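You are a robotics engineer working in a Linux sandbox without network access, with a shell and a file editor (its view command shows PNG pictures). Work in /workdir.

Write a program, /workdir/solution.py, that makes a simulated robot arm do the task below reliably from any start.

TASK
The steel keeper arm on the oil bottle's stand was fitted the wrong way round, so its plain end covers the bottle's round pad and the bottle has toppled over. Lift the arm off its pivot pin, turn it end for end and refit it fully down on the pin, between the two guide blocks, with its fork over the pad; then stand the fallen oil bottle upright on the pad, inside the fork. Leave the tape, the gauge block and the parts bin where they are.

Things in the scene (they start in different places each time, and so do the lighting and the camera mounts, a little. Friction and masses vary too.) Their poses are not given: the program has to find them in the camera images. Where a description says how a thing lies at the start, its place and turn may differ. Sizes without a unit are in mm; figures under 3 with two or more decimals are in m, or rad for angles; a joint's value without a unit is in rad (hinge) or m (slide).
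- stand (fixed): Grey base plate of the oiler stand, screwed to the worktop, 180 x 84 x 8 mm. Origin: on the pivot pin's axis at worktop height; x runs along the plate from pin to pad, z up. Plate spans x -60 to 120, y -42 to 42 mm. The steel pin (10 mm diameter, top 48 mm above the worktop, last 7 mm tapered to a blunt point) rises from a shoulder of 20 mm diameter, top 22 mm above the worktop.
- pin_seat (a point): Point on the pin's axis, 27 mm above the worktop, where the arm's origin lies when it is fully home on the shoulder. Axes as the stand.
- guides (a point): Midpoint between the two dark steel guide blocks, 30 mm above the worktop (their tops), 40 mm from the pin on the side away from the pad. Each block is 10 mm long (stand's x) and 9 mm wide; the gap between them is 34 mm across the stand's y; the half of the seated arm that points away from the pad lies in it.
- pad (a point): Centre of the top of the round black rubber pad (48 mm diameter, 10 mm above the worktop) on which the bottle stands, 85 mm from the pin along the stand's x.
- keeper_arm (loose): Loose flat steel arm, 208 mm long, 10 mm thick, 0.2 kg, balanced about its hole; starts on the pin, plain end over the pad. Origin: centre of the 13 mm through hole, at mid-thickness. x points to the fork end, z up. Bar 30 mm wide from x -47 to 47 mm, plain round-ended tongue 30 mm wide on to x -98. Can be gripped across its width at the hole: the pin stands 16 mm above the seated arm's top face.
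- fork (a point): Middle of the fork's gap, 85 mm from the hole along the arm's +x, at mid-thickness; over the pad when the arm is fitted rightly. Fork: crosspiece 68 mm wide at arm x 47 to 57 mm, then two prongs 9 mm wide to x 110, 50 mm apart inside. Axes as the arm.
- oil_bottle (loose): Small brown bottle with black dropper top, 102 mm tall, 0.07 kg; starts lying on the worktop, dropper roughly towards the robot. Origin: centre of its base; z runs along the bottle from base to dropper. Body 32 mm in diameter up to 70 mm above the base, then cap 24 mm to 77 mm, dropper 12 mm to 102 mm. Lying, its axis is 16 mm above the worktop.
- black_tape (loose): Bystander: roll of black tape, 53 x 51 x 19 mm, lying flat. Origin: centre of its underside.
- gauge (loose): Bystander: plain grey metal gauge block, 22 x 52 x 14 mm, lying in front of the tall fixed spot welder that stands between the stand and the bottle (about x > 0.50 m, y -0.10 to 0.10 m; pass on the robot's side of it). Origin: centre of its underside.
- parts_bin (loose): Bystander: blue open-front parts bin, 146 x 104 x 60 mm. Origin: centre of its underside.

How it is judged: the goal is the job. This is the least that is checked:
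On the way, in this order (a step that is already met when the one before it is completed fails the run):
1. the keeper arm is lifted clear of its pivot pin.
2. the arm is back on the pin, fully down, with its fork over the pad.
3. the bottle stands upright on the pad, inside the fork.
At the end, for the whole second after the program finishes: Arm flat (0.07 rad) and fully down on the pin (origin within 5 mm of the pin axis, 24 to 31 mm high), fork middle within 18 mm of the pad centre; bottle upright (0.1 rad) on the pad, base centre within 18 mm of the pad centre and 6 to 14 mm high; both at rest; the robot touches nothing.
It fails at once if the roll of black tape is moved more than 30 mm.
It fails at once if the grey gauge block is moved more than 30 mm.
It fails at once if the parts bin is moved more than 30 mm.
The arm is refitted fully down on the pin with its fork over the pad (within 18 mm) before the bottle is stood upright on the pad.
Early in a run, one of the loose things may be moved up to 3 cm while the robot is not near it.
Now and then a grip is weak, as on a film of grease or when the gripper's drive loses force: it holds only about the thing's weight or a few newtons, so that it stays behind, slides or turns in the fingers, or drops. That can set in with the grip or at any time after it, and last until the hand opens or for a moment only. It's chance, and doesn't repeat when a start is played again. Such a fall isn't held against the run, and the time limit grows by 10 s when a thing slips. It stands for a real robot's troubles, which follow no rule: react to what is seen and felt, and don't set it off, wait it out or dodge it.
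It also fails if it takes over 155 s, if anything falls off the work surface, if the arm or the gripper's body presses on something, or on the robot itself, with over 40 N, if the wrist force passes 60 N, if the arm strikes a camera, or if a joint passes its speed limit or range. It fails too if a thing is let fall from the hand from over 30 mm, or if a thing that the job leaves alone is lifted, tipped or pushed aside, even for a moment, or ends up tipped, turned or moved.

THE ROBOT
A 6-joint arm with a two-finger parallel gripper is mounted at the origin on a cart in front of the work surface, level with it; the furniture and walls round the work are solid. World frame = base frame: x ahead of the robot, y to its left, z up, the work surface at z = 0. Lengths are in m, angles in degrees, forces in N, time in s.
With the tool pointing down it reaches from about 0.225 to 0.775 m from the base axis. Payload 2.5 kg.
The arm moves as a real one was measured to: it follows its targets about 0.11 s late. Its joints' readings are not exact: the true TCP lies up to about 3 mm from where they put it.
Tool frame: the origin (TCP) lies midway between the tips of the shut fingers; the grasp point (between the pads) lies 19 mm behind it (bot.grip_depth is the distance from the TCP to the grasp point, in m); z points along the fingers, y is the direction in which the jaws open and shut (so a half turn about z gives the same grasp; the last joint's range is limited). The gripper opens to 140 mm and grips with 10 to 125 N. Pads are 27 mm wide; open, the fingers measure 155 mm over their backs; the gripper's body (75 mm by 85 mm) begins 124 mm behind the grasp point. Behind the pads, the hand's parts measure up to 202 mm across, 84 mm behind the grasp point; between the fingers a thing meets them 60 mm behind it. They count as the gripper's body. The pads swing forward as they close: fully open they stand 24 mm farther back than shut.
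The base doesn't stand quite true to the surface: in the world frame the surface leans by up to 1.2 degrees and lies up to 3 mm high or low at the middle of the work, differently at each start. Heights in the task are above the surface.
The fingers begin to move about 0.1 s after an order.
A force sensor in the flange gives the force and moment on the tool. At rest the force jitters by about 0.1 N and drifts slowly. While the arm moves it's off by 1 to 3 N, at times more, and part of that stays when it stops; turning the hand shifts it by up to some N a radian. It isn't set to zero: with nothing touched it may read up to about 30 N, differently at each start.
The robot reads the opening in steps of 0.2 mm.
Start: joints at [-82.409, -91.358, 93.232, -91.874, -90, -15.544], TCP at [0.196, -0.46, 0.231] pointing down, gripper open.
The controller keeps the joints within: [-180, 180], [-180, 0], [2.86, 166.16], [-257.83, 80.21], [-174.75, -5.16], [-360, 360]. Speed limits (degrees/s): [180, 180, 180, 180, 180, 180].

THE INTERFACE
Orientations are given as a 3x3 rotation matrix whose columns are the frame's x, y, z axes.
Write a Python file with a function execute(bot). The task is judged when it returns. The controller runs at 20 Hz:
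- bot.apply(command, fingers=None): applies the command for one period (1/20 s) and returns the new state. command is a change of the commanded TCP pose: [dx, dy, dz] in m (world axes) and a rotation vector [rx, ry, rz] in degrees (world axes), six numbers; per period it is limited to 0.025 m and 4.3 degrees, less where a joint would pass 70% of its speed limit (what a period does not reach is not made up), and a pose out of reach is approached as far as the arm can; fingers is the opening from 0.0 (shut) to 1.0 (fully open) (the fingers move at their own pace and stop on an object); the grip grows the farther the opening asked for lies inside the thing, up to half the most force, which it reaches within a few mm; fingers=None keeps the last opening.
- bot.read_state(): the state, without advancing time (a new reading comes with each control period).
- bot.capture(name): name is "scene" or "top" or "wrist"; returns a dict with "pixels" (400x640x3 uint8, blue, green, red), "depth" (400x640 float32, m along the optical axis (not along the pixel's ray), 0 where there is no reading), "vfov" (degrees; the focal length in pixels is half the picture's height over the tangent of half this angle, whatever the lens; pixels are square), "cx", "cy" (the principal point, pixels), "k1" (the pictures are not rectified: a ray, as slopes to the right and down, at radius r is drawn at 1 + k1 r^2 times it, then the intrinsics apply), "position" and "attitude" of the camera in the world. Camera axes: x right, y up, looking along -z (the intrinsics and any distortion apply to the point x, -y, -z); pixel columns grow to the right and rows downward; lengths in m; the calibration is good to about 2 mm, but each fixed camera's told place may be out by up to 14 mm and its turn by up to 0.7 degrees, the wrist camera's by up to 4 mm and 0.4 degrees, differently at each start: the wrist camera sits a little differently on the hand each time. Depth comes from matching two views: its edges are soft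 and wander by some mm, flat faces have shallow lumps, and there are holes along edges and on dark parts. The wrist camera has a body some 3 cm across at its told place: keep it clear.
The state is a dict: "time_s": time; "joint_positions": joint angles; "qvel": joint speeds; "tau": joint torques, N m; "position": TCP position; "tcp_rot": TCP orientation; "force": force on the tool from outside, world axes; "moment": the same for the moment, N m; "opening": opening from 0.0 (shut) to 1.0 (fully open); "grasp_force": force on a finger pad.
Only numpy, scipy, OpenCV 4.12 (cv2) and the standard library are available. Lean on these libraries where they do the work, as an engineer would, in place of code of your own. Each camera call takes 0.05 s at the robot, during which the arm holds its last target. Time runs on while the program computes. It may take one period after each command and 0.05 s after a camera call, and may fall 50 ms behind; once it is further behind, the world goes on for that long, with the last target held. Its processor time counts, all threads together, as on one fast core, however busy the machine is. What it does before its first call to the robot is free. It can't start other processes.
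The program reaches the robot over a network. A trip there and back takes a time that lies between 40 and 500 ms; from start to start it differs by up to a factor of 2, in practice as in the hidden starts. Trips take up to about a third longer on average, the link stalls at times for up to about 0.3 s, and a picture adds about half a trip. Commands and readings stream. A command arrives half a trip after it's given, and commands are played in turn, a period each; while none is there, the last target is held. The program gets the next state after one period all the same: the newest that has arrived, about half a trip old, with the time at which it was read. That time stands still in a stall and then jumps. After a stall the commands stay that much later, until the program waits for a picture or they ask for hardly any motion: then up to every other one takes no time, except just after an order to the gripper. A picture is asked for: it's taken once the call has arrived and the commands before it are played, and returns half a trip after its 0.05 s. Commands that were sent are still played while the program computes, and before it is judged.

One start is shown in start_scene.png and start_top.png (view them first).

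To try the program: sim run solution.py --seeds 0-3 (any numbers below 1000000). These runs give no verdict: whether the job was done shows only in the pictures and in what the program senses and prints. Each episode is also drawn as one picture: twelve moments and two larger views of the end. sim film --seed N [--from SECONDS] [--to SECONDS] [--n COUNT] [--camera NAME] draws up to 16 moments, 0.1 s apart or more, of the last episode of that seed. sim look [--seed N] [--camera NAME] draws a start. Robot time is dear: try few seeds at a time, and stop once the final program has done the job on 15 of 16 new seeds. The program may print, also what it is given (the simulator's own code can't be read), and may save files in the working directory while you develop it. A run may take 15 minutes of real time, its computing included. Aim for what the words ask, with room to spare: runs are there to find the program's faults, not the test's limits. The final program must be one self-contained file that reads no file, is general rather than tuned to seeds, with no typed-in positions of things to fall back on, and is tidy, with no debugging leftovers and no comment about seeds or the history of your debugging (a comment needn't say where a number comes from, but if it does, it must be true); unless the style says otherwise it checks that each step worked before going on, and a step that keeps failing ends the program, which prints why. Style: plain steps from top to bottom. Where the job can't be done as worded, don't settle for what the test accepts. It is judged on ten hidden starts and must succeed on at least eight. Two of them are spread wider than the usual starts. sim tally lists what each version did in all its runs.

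View /workdir/start_scene.png

View /workdir/start_top.png

```bash
cd /workdir; ls -la; sim --help; sim run --help; sim look --help; sim film --help; nproc; python3 -c "import matplotlib; print(1)"
```

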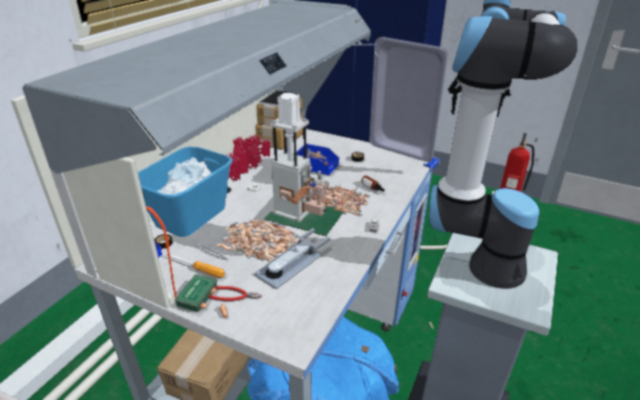

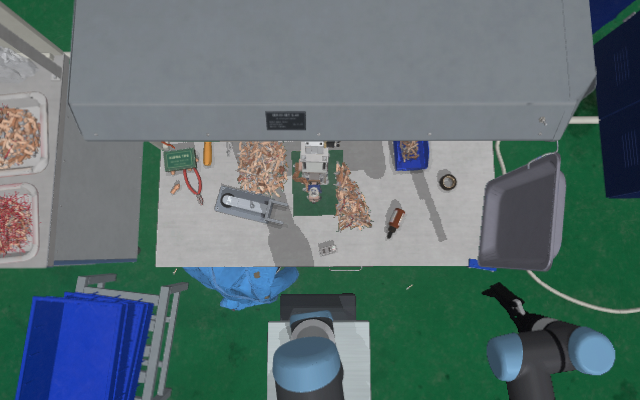

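```text
total 632
drwxr-xr-x  3 agent agent   4096 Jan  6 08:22 .
drwxr-xr-x 23 root  root    4096 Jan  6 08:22 ..
drwxr-xr-x  2 agent agent   4096 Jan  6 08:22 pics
-rw-r--r--  1 agent agent 321257 Jan  1  1970 start_scene.png
-rw-r--r--  1 agent agent 310050 Jan  1  1970 start_top.png
usage: sim [-h] {run,look,film,tally} ...

positional arguments:
  {run,look,film,tally}

options:
  -h, --help            show this help message and exit
usage: sim run [-h] [--seeds SEEDS] [--film] program

positional arguments:
  program

options:
  -h, --help     show this help message and exit
  --seeds SEEDS
  --film
usage: sim look [-h] [--seed SEED] [--camera CAMERA]

options:
  -h, --help       show this help message and exit
  --seed SEED
  --camera CAMERA
usage: sim film [-h] [--seed SEED] [--from START] [--to STOP] [--n N]
                [--camera CAMERA]

options:
  -h, --help       show this help message and exit
  --seed SEED
  --from START
  --to STOP
  --n N
  --camera CAMERA
4
Traceback (most recent call last):
  File "<string>", line 1, in <module>
    import matplotlib; print(1)
    ^^^^^^^^^^^^^^^^^
ModuleNotFoundError: No module named 'matplotlib'
```

```bash
cd /workdir; mkdir -p dev; cat > dev/cap.py <<'E'
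import numpy as np, pickle, time, os
def execute(bot):
    s=bot.read_state(); print(s, bot.grip_depth, [a for a in dir(bot) if a[0]!='_'])
    d={}
    for n in ("top","scene","wrist"):
        d[n]=bot.capture(n); print(n,{k:v for k,v in d[n].items() if k not in("pixels","depth")}, bot.read_state()['time_s'])
    d['s']=s
    i=0
    while os.path.exists(f'/workdir/dev/cap{i}.pkl'): i+=1
    pickle.dump(d,open(f'/workdir/dev/cap{i}.pkl','wb'))
E
sim run dev/cap.py --seeds 0-3; ls dev pics; for s in 4 5 6 7; do sim look --seed $s --camera top; done
```

```text
seed 0: ran (3.2 s)
  peaks (forces smoothed over 0.04 s; joint_speed as a share of its limit): {'wrist_N': 0.03, 'joint_speed': 0.0}
  printed:
    {'time_s': 0.0, 'joint_positions': array([-82.40897804, -91.35812043,  93.23237997, -91.87378245,
           -90.00021046, -15.5454909 ]), 'qvel': array([ 0.01112587, -0.02613495, -0.0417285 , -0.02443313, -0.05078067,
            0.00315767]), 'tau': array([-1.65789991e-01, -2.20123696e+01, -2.37245985e+01, -2.69850745e+00,
           -5.32527751e-03,  1.58799252e-02]), 'position': array([ 0.19645938, -0.4597913 ,  0.23119296]), 'tcp_rot': array([[ 3.92923211e-01, -9.19571286e-01, -4.74099257e-06],
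           [-9.19571286e-01, -3.92923211e-01,  7.76858665e-06],
           [-9.00661524e-06,  1.30722262e-06, -1.00000000e+00]]), 'force': array([  5.10052412,   9.27740401, -15.50610979]), 'moment': array([ 0.29808319, -0.02490305,  0.08380086]), 'grasp_force': 0.0, 'opening': 0.9995571428571428} 0.0188 ['PlanningError', 'apply', 'capture', 'grip_depth', 'read_state']
    top {'vfov': 50.59888711417187, 'cx': 318.6416579227578, 'cy': 196.43342852245826, 'k1': 0.011173744174981537, 'position': array([ 0.37557709, -0.0062217 ,  1.35874612]), 'attitude': array([[-0.00305766,  0.9902607 , -0.13919198],
           [-0.99994867, -0.00437231, -0.00914012],
           [-0.00965969,  0.13915688,  0.99022323]])} 0.425
    scene {'vfov': 46.896700049877964, 'cx': 322.0344070176856, 'cy': 202.68272102455623, 'k1': -0.05221307310427836, 'position': array([0.01511163, 1.03974828, 0.83812134]), 'attitude': array([[-0.91220674,  0.21071112, -0.35139677],
           [-0.40904469, -0.51792472,  0.75128984],
           [-0.02369195,  0.82906864,  0.55864468]])} 1.075
    wrist {'vfov': 51.85586887726377, 'cx': 319.4452473252815, 'cy': 201.522105074844, 'k1': -0.08669895262125103, 'position': array([ 0.21510561, -0.54356995,  0.45521673]), 'attitude': array([[-9.19427442e-01,  3.80909589e-01,  9.77806946e-02],
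           [-3.93258952e-01, -8.90071790e-01, -2.30476908e-01],
           [-7.59026308e-04, -2.50359927e-01,  9.68152535e-01]])} 1.7167
seed 1: ran (4.02 s)
  peaks (forces smoothed over 0.04 s; joint_speed as a share of its limit): {'wrist_N': 0.02, 'joint_speed': 0.0}
  printed:
    {'time_s': 0.0, 'joint_positions': array([-82.40829049, -91.35812043,  93.23169242, -91.87378245,
           -90.00021046, -15.5441158 ]), 'qvel': array([-0.02419813,  0.00187766, -0.0275624 , -0.00426524,  0.05253981,
            0.04280439]), 'tau': array([  0.40700936, -22.49224763, -23.6757591 ,  -2.6731081 ,
             0.07222423,   0.03697187]), 'position': array([ 0.19646546, -0.45979319,  0.23119886]), 'tcp_rot': array([[ 3.92912176e-01, -9.19576001e-01, -3.15573022e-06],
           [-9.19576001e-01, -3.92912176e-01, -4.12628625e-06],
           [ 2.55450898e-06,  4.52320189e-06, -1.00000000e+00]]), 'force': array([ 1.23629277, -9.21931057, -4.00857503]), 'moment': array([0.02514549, 0.00477718, 0.00660664]), 'grasp_force': 0.0, 'opening': 0.9995571428571428} 0.0188 ['PlanningError', 'apply', 'capture', 'grip_depth', 'read_state']
    top {'vfov': 50.59888711417187, 'cx': 318.6416579227578, 'cy': 196.43342852245826, 'k1': 0.011173744174981537, 'position': array([0.3872826 , 0.00270632, 1.34771194]), 'attitude': array([[-1.89043613e-02,  9.94869187e-01, -9.93877578e-02],
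           [-9.99821112e-01, -1.87502899e-02,  2.48414767e-03],
           [ 6.07852705e-04,  9.94169398e-02,  9.95045679e-01]])} 0.6
    scene {'vfov': 46.896700049877964, 'cx': 322.0344070176856, 'cy': 202.68272102455623, 'k1': -0.05221307310427836, 'position': array([0.04806484, 1.07063273, 0.82555643]), 'attitude': array([[-0.89366639,  0.25598667, -0.36855285],
           [-0.44864251, -0.49330637,  0.74523065],
           [ 0.00895964,  0.83133606,  0.55569783]])} 1.5583
    wrist {'vfov': 51.85586887726377, 'cx': 319.4452473252815, 'cy': 201.522105074844, 'k1': -0.08669895262125103, 'position': array([ 0.21510511, -0.54357013,  0.45521758]), 'attitude': array([[-9.19427346e-01,  3.80909791e-01,  9.77808119e-02],
           [-3.93259177e-01, -8.90071707e-01, -2.30476845e-01],
           [-7.58952785e-04, -2.50359915e-01,  9.68152538e-01]])} 2.4583
seed 2: ran (3.4 s)
  peaks (forces smoothed over 0.04 s; joint_speed as a share of its limit): {'wrist_N': 0.02, 'joint_speed': 0.0}
  printed:
    {'time_s': 0.0, 'joint_positions': array([-82.40760294, -91.35812043,  93.23237997, -91.87378245,
           -90.00021046, -15.5441158 ]), 'qvel': array([-0.00510648, -0.01294672, -0.00825349,  0.04796984,  0.00014585,
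           -0.04942636]), 'tau': array([-2.96779010e-01, -2.20031776e+01, -2.37311151e+01, -2.70349941e+00,
           -9.71974302e-03, -2.85794790e-02]), 'position': array([ 0.19647041, -0.45978659,  0.23119296]), 'tcp_rot': array([[ 3.92923211e-01, -9.19571286e-01, -4.74117901e-06],
           [-9.19571286e-01, -3.92923211e-01,  7.76847286e-06],
           [-9.00658386e-06,  1.30743878e-06, -1.00000000e+00]]), 'force': array([ -0.38605387,  -3.20490441, -13.40669277]), 'moment': array([ 0.08587463, -0.19885073,  0.04594658]), 'grasp_force': 0.0, 'opening': 0.9995571428571428} 0.0188 ['PlanningError', 'apply', 'capture', 'grip_depth', 'read_state']
    top {'vfov': 50.59888711417187, 'cx': 318.6416579227578, 'cy': 196.43342852245826, 'k1': 0.011173744174981537, 'position': array([ 0.35341093, -0.02929771,  1.38146471]), 'attitude': array([[-0.03039609,  0.98923874, -0.14311812],
           [-0.99927474, -0.03336059, -0.0183593 ],
           [-0.02293624,  0.14245628,  0.98953531]])} 0.4833
    scene {'vfov': 46.896700049877964, 'cx': 322.0344070176856, 'cy': 202.68272102455623, 'k1': -0.05221307310427836, 'position': array([0.00466776, 1.04363715, 0.83639428]), 'attitude': array([[-0.89732597,  0.24193649, -0.36915151],
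           [-0.44127015, -0.50941103,  0.73876996],
           [-0.00931444,  0.82581301,  0.5638671 ]])} 1.1833
    wrist {'vfov': 51.85586887726377, 'cx': 319.4452473252815, 'cy': 201.522105074844, 'k1': -0.08669895262125103, 'position': array([ 0.21510573, -0.54356922,  0.45521791]), 'attitude': array([[-9.19427409e-01,  3.80909651e-01,  9.77807564e-02],
           [-3.93259028e-01, -8.90071804e-01, -2.30476725e-01],
           [-7.58914835e-04, -2.50359784e-01,  9.68152572e-01]])} 1.875
seed 3: ran (3.52 s)
  peaks (forces smoothed over 0.04 s; joint_speed as a share of its limit): {'wrist_N': 0.02, 'joint_speed': 0.0}
  printed:
    {'time_s': 0.0, 'joint_positions': array([-82.40829049, -91.35812043,  93.23169242, -91.87378245,
           -89.99952291, -15.5441158 ]), 'qvel': array([-0.01820484,  0.03060567,  0.02246013,  0.0186198 , -0.00560402,
           -0.0363519 ]), 'tau': array([-5.04570655e-01, -2.24967216e+01, -2.37101942e+01, -2.63918815e+00,
           -1.99918879e-02, -5.70565786e-03]), 'position': array([ 0.19646955, -0.45979264,  0.23119886]), 'tcp_rot': array([[ 3.92912176e-01, -9.19576001e-01,  8.73908578e-06],
           [-9.19576001e-01, -3.92912176e-01, -2.54093069e-06],
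           [ 5.77027209e-06, -7.03789095e-06, -1.00000000e+00]]), 'force': array([4.49296391, 0.2386376 , 0.92098463]), 'moment': array([-0.00924112, -0.0581355 ,  0.04043636]), 'grasp_force': 0.0, 'opening': 0.9995571428571428} 0.0188 ['PlanningError', 'apply', 'capture', 'grip_depth', 'read_state']
    top {'vfov': 50.59888711417187, 'cx': 318.6416579227578, 'cy': 196.43342852245826, 'k1': 0.011173744174981537, 'position': array([ 0.34533229, -0.0179526 ,  1.37001137]), 'attitude': array([[-0.01205889,  0.9896963 , -0.14267382],
           [-0.99991117, -0.01274554, -0.00389978],
           [-0.00567805,  0.14261412,  0.98976208]])} 0.5333
    scene {'vfov': 46.896700049877964, 'cx': 322.0344070176856, 'cy': 202.68272102455623, 'k1': -0.05221307310427836, 'position': array([0.00336235, 1.06388787, 0.82226939]), 'attitude': array([[-0.89114561,  0.24389362, -0.38259038],
           [-0.45371481, -0.48188717,  0.74961832],
           [-0.00153827,  0.841606  ,  0.54008978]])} 1.2333
    wrist {'vfov': 51.85586887726377, 'cx': 319.4452473252815, 'cy': 201.522105074844, 'k1': -0.08669895262125103, 'position': array([ 0.21510578, -0.54356949,  0.45521746]), 'attitude': array([[-9.19427326e-01,  3.80909850e-01,  9.77807637e-02],
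           [-3.93259222e-01, -8.90071732e-01, -2.30476673e-01],
           [-7.58941222e-04, -2.50359739e-01,  9.68152584e-01]])} 1.9667
4 run
dev:
cap.py
cap0.pkl
cap1.pkl
cap2.pkl
cap3.pkl

pics:
picture: /workdir/pics/look_1.png
picture: /workdir/pics/look_2.png
picture: /workdir/pics/look_3.png
picture: /workdir/pics/look_4.png
```

```bash
cd /workdir; cat > dev/u.py <<'E'
import numpy as np, cv2, pickle
def cloud(c):
    h,w=c['depth'].shape; f=h/2/np.tan(np.radians(c['vfov'])/2)
    u,v=np.meshgrid(np.arange(w),np.arange(h))
    x=(u-c['cx'])/f;y=(v-c['cy'])/f; a,b=x.copy(),y.copy()
    for _ in range(6):
        k=1+c['k1']*(a*a+b*b);a=x/k;b=y/k
    d=c['depth']
    P=np.stack([a*d,-b*d,-d],-1)@c['attitude'].T+c['position']
    P[d<=0]=np.nan
    return P
def col(z,lo,hi):
    im=cv2.applyColorMap(np.uint8(np.clip((np.nan_to_num(z,nan=lo)-lo)/(hi-lo),0,1)*255),cv2.COLORMAP_TURBO); im[np.isnan(z)]=0; return im
E
cat > dev/v1.py <<'E'
import sys; sys.path.insert(0,'dev')
from u import *
rows=[]
for i in range(4):
    d=pickle.load(open(f'dev/cap{i}.pkl','rb'))
    P=cloud(d['top'])
    rows.append(cv2.resize(np.hstack([d['top']['pixels'][110:290,130:570],col(P[...,2],-.02,.06)[110:290,130:570]]),None,fx=2,fy=2))
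cv2.imwrite('dev/a.png',np.vstack(rows))
# side elevation
im=np.zeros((1000,1300,3),np.uint8); im2=np.zeros((1100,1600,3),np.uint8)
for i in range(1):
  d=pickle.load(open(f'dev/cap{i}.pkl','rb'))
  for n in('top','scene'):
    P=cloud(d[n]).reshape(-1,3);C=d[n]['pixels'].reshape(-1,3)
    m=np.isfinite(P[:,0])&(abs(P[:,1])<.55)&(P[:,0]>-.1)&(P[:,0]<1.19)&(P[:,2]>-.09)&(P[:,2]<.89)
    for p,c in zip(P[m],C[m]): cv2.circle(im,(int((p[0]+.1)*1000),int((.9-p[2])*1000)),1,c.tolist(),-1)
    m=np.isfinite(P[:,0])&(abs(P[:,1])<.79)&(P[:,0]>0)&(P[:,0]<1.09)&(P[:,2]>-.03)&(P[:,2]<.38)
    C=col(P[:,2:3],0,.35)[:,0]
    o=np.argsort(P[m,2])
    for p,c in zip(P[m][o],C[m][o]): cv2.circle(im2,(int((.8-p[1])*1000),int((1.1-p[0])*1000)),1,c.tolist(),-1)
for k in range(0,1700,100):
  for I in(im,im2):
    cv2.line(I,(k,0),(k,1200),(90,90,0));cv2.line(I,(0,k),(1600,k),(90,90,0))
  cv2.putText(im,f'{k/1000-.1:.1f}',(k,990),0,.5,(255,255,255));cv2.putText(im,f'{.9-k/1000:.1f}',(0,k),0,.5,(255,255,255))
  cv2.putText(im2,f'{.8-k/1000:.1f}',(k,1090),0,.5,(255,255,255));cv2.putText(im2,f'{1.1-k/1000:.1f}',(0,k),0,.5,(255,255,255))
cv2.imwrite('dev/b.png',im);cv2.imwrite('dev/c.png',im2)
cv2.imwrite('dev/d.png',np.vstack([np.hstack([cv2.imread(f'pics/look_{i+j}.png') for j in(0,1)]) for i in(1,3)]))
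cv2.imwrite('dev/e.png',d['wrist']['pixels'])
E
python3 dev/v1.py
```

View /workdir/dev/a.png

View /workdir/dev/b.png

View /workdir/dev/c.png

View /workdir/dev/d.png

View /workdir/dev/e.png

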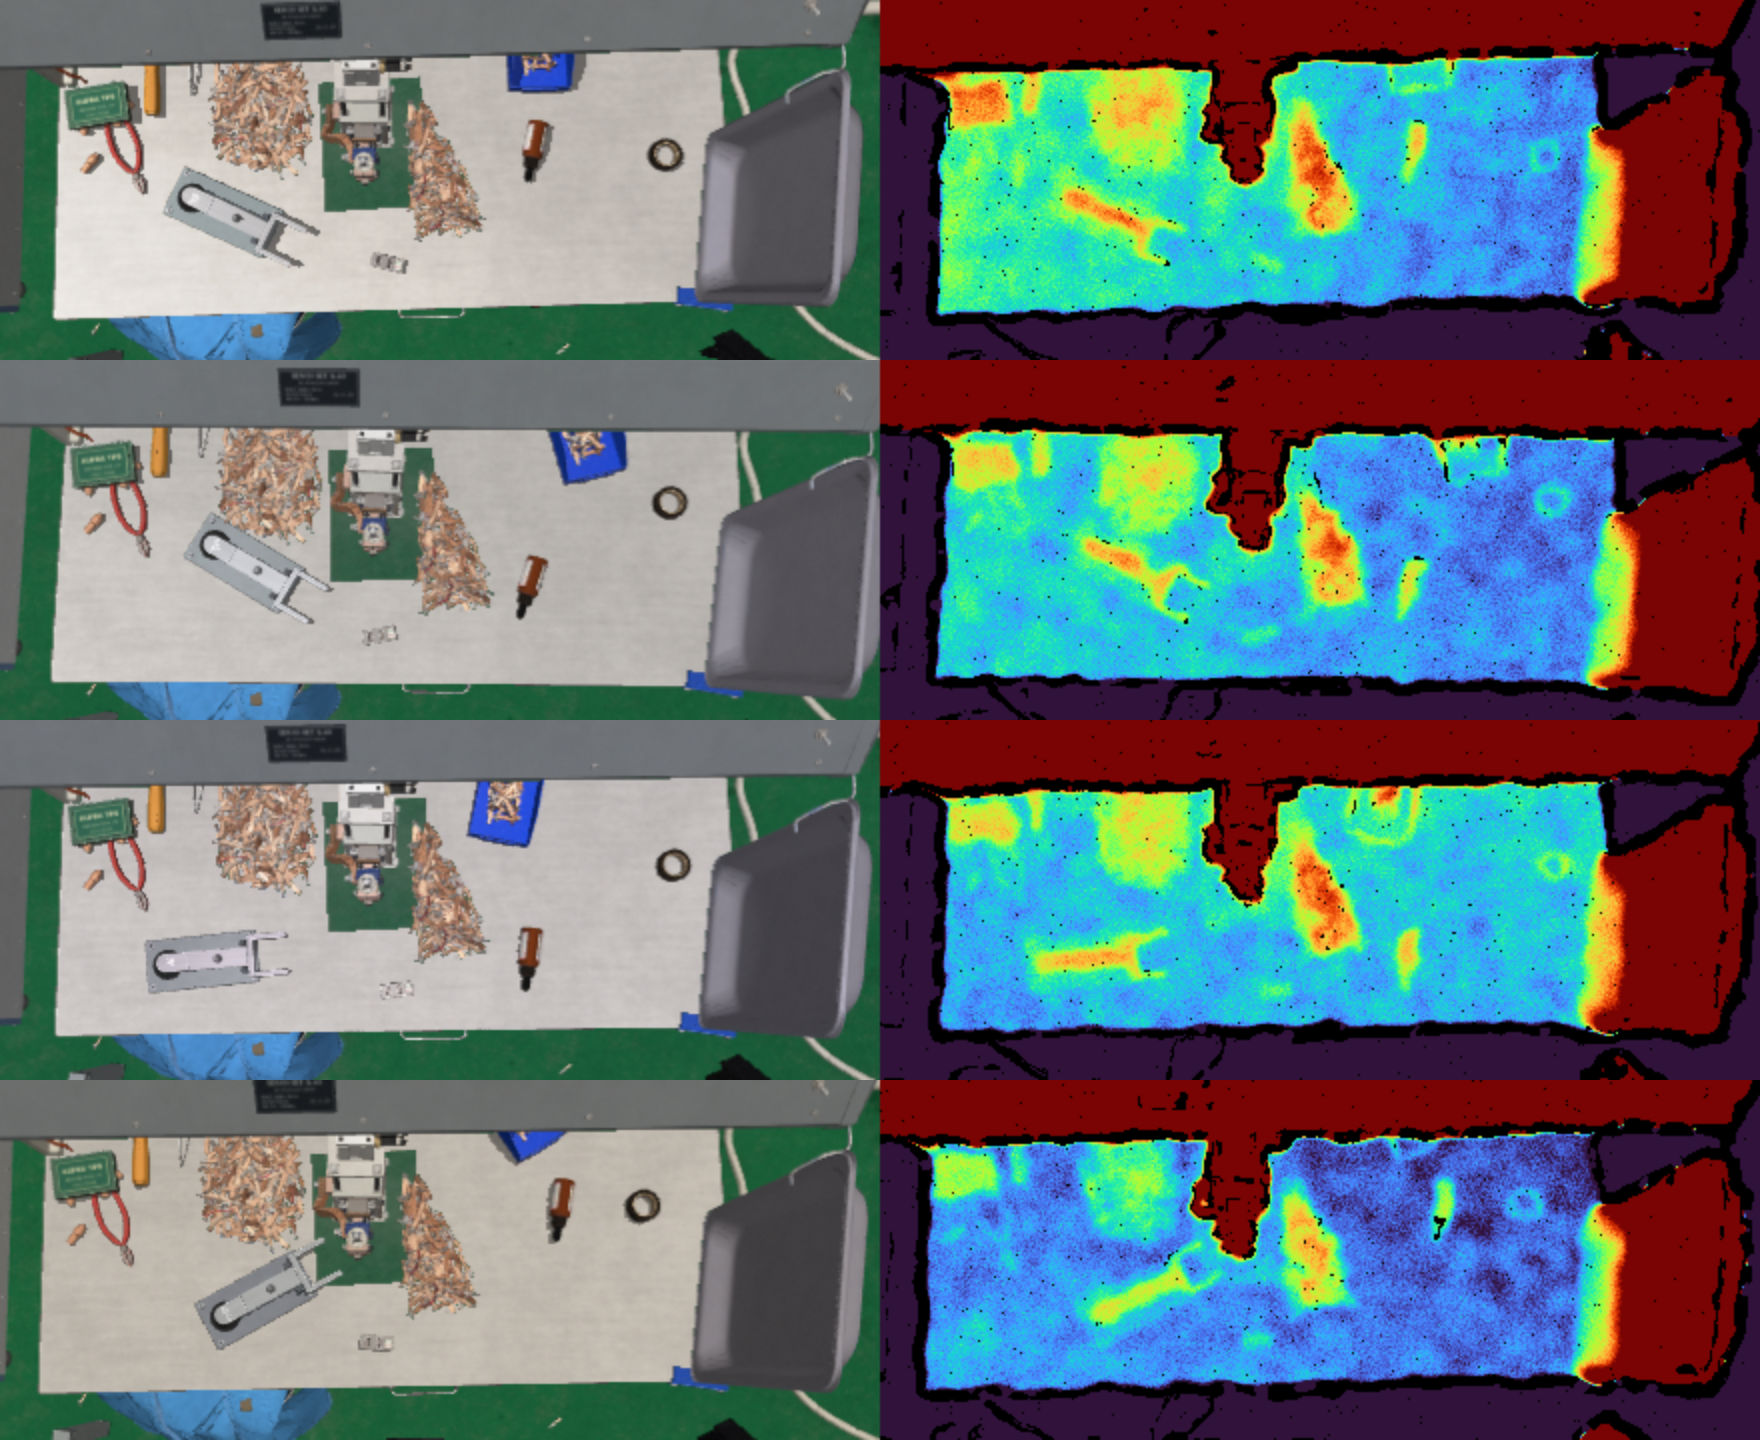

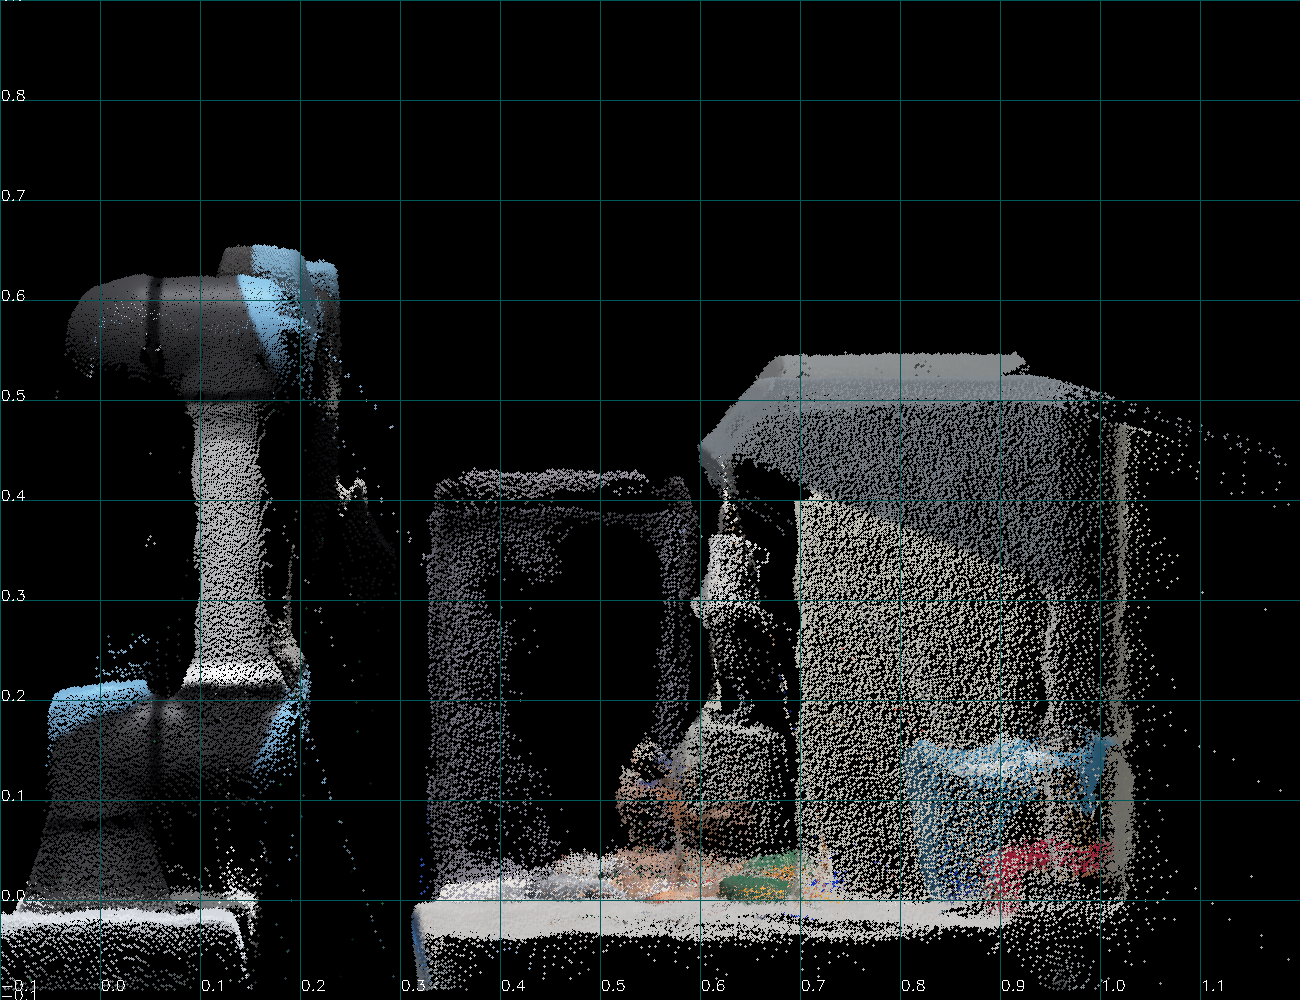

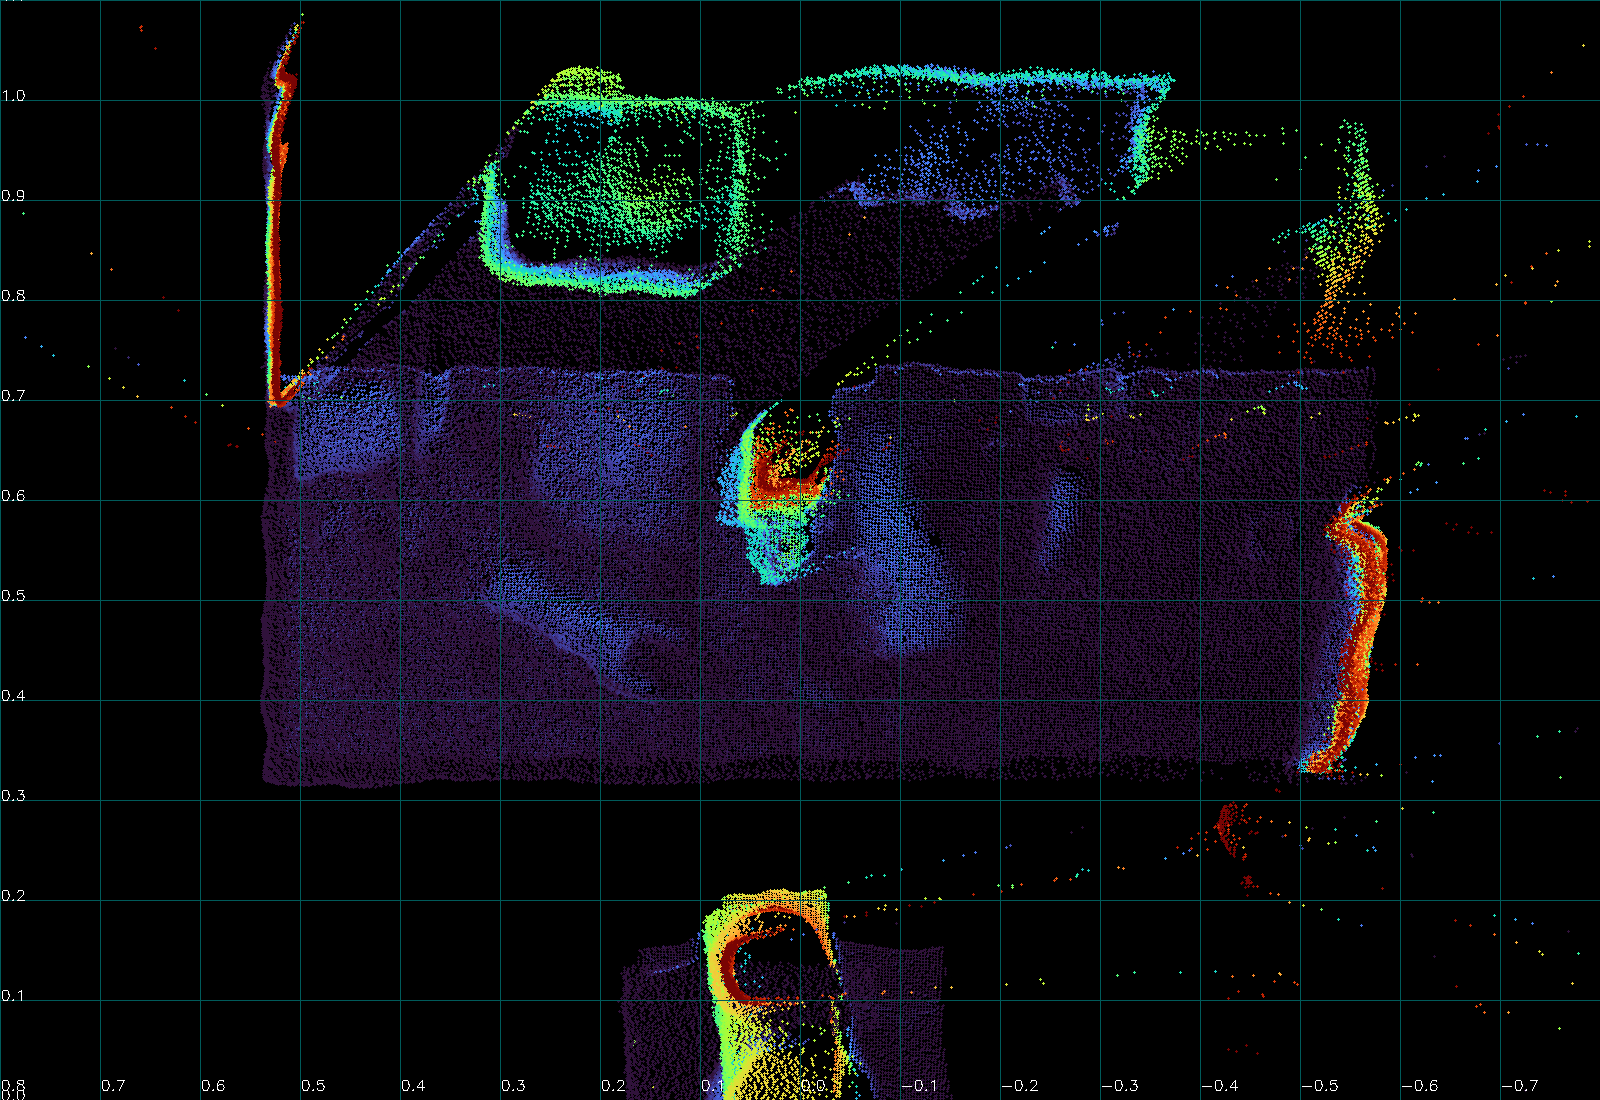

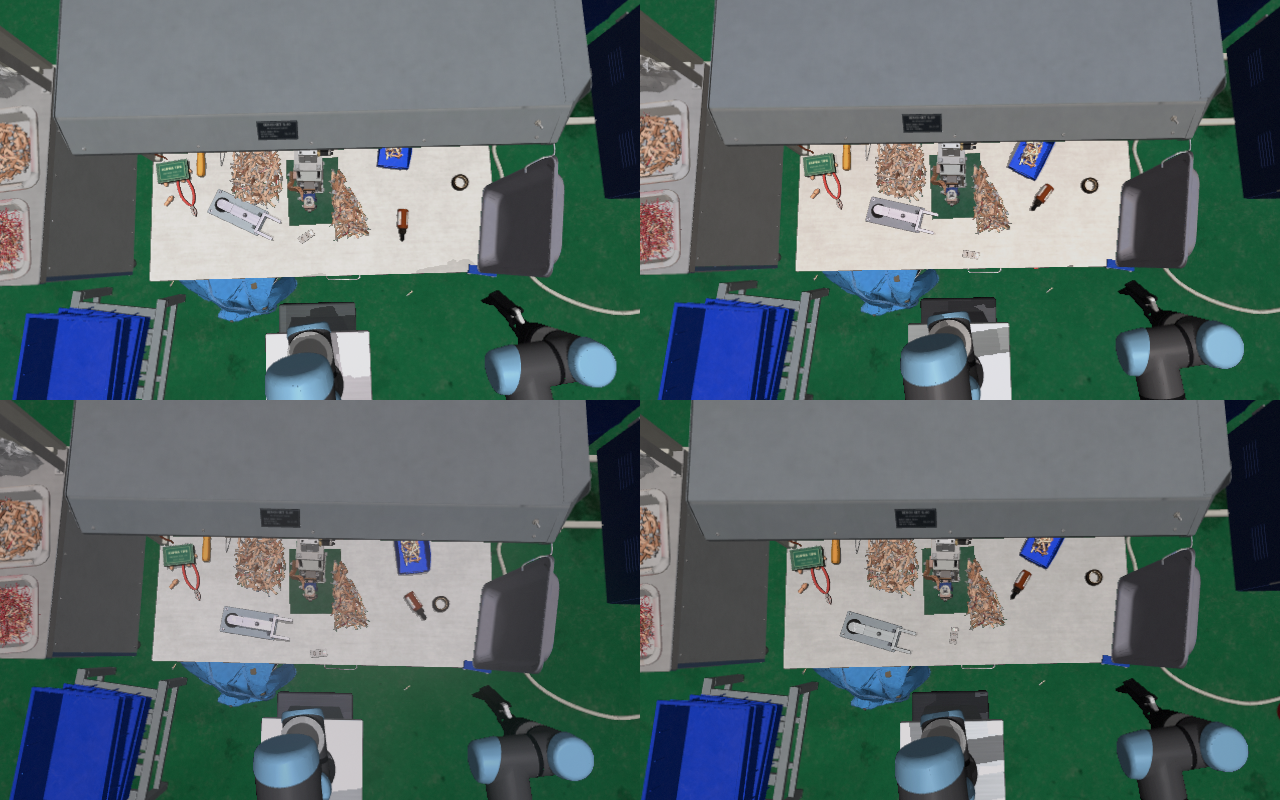

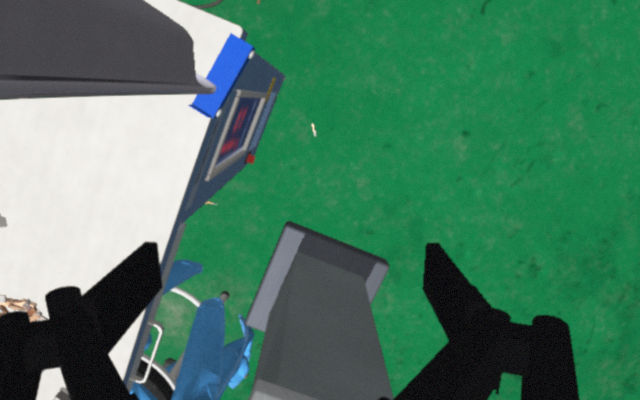

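```bash
cd /workdir; cat > dev/k.py <<'E'
import numpy as np
D=[.1625,0,0,.1333,.0997,.0996];A=[0,-.425,-.3922,0,0,0];AL=np.radians([90,0,0,90,-90,0])
def fk(q):
    T=np.diag([-1.,-1,1,1]);o=[]
    for t,d,a,al in zip(np.radians(q),D,A,AL):
        c,s,ca,sa=np.cos(t),np.sin(t),np.cos(al),np.sin(al)
        T=T@np.array([[c,-s*ca,s*sa,a*c],[s,c*ca,-c*sa,a*s],[0,sa,ca,d],[0,0,0,1]]);o.append(T)
    return o
if __name__=='__main__':
    import pickle
    d=pickle.load(open('dev/cap0.pkl','rb'));s=d['s']
    T=fk(s['joint_positions'])[-1];print(T.round(4));print(T[:3,:3].T@(s['position']-T[:3,3]),(T[:3,:3].T@s['tcp_rot']).round(4))
    print(s['tcp_rot'].T@(d['wrist']['position']-s['position']),(s['tcp_rot'].T@d['wrist']['attitude']).round(4))
E
python3 dev/k.py
cat > dev/v2.py <<'E'
import sys; sys.path.insert(0,'dev')
from u import *
import time
for i in range(4):
    d=pickle.load(open(f'dev/cap{i}.pkl','rb'))
    P=cloud(d['top']); hsv=cv2.cvtColor(d['top']['pixels'],cv2.COLOR_BGR2HSV)
    m=(P[...,0]>.35)&(P[...,0]<.7)&(abs(P[...,1])<.48)&(abs(P[...,2])<.04)
    Q=P[m]; A=np.c_[Q[:,:2],np.ones(len(Q))]; k=np.ones(len(Q),bool)
    for t in(.012,.008,.005,.004,.004): c=np.linalg.lstsq(A[k],Q[k,2],rcond=None)[0]; k=abs(Q[:,2]-A@c)<t
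    print(c,np.std((Q[:,2]-A@c)[k]))
    b=m|True
    b=(hsv[...,1]>140)&(hsv[...,0]<20)&(hsv[...,2]<170)&(P[...,1]<-.15)&(P[...,0]>.3)
    print(np.median(P[b],0),np.percentile(hsv[b],[10,50,90],axis=0).tolist(),b.sum())
E
python3 dev/v2.py
```

```text
[[-0.9196 -0.3929 -0.      0.1958]
 [-0.3929  0.9196  0.     -0.4598]
 [ 0.      0.     -1.      0.475 ]
 [ 0.      0.      0.      1.    ]]
[-0.00064757 -0.00028403  0.24375946] [[ 0.  1.  0.]
 [-1.  0. -0.]
 [-0. -0.  1.]]
[ 0.08436433  0.01578393 -0.22402569] [[ 4.000e-04  9.682e-01  2.504e-01]
 [ 1.000e+00 -5.000e-04  6.000e-04]
 [ 8.000e-04  2.504e-01 -9.682e-01]]
[ 0.01461181  0.01930166 -0.00397863] 0.002181655735187285
[ 0.59131744 -0.2622801   0.02858265] [[9.0, 166.3, 87.7], [9.0, 208.0, 106.5], [10.0, 213.0, 119.0]] 98
[ 0.00390132  0.01455335 -0.00230036] 0.0021982768104211645
[ 0.49005803 -0.23996688  0.02279347] [[9.0, 170.4, 91.1], [10.0, 205.0, 104.0], [10.0, 210.0, 112.0]] 102
[ 0.02157602 -0.00054165 -0.00898024] 0.0021521169821180487
[ 0.44910368 -0.25601789  0.0266156 ] [[9.0, 172.3, 92.3], [10.0, 205.5, 108.5], [10.0, 210.0, 120.0]] 104
[-0.0105018   0.00899314 -0.00183376] 0.0021558669886583685
[ 0.60156985 -0.29702624  0.01766614] [[9.0, 162.6, 86.8], [9.0, 208.0, 107.0], [10.0, 213.0, 112.0]] 105
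```

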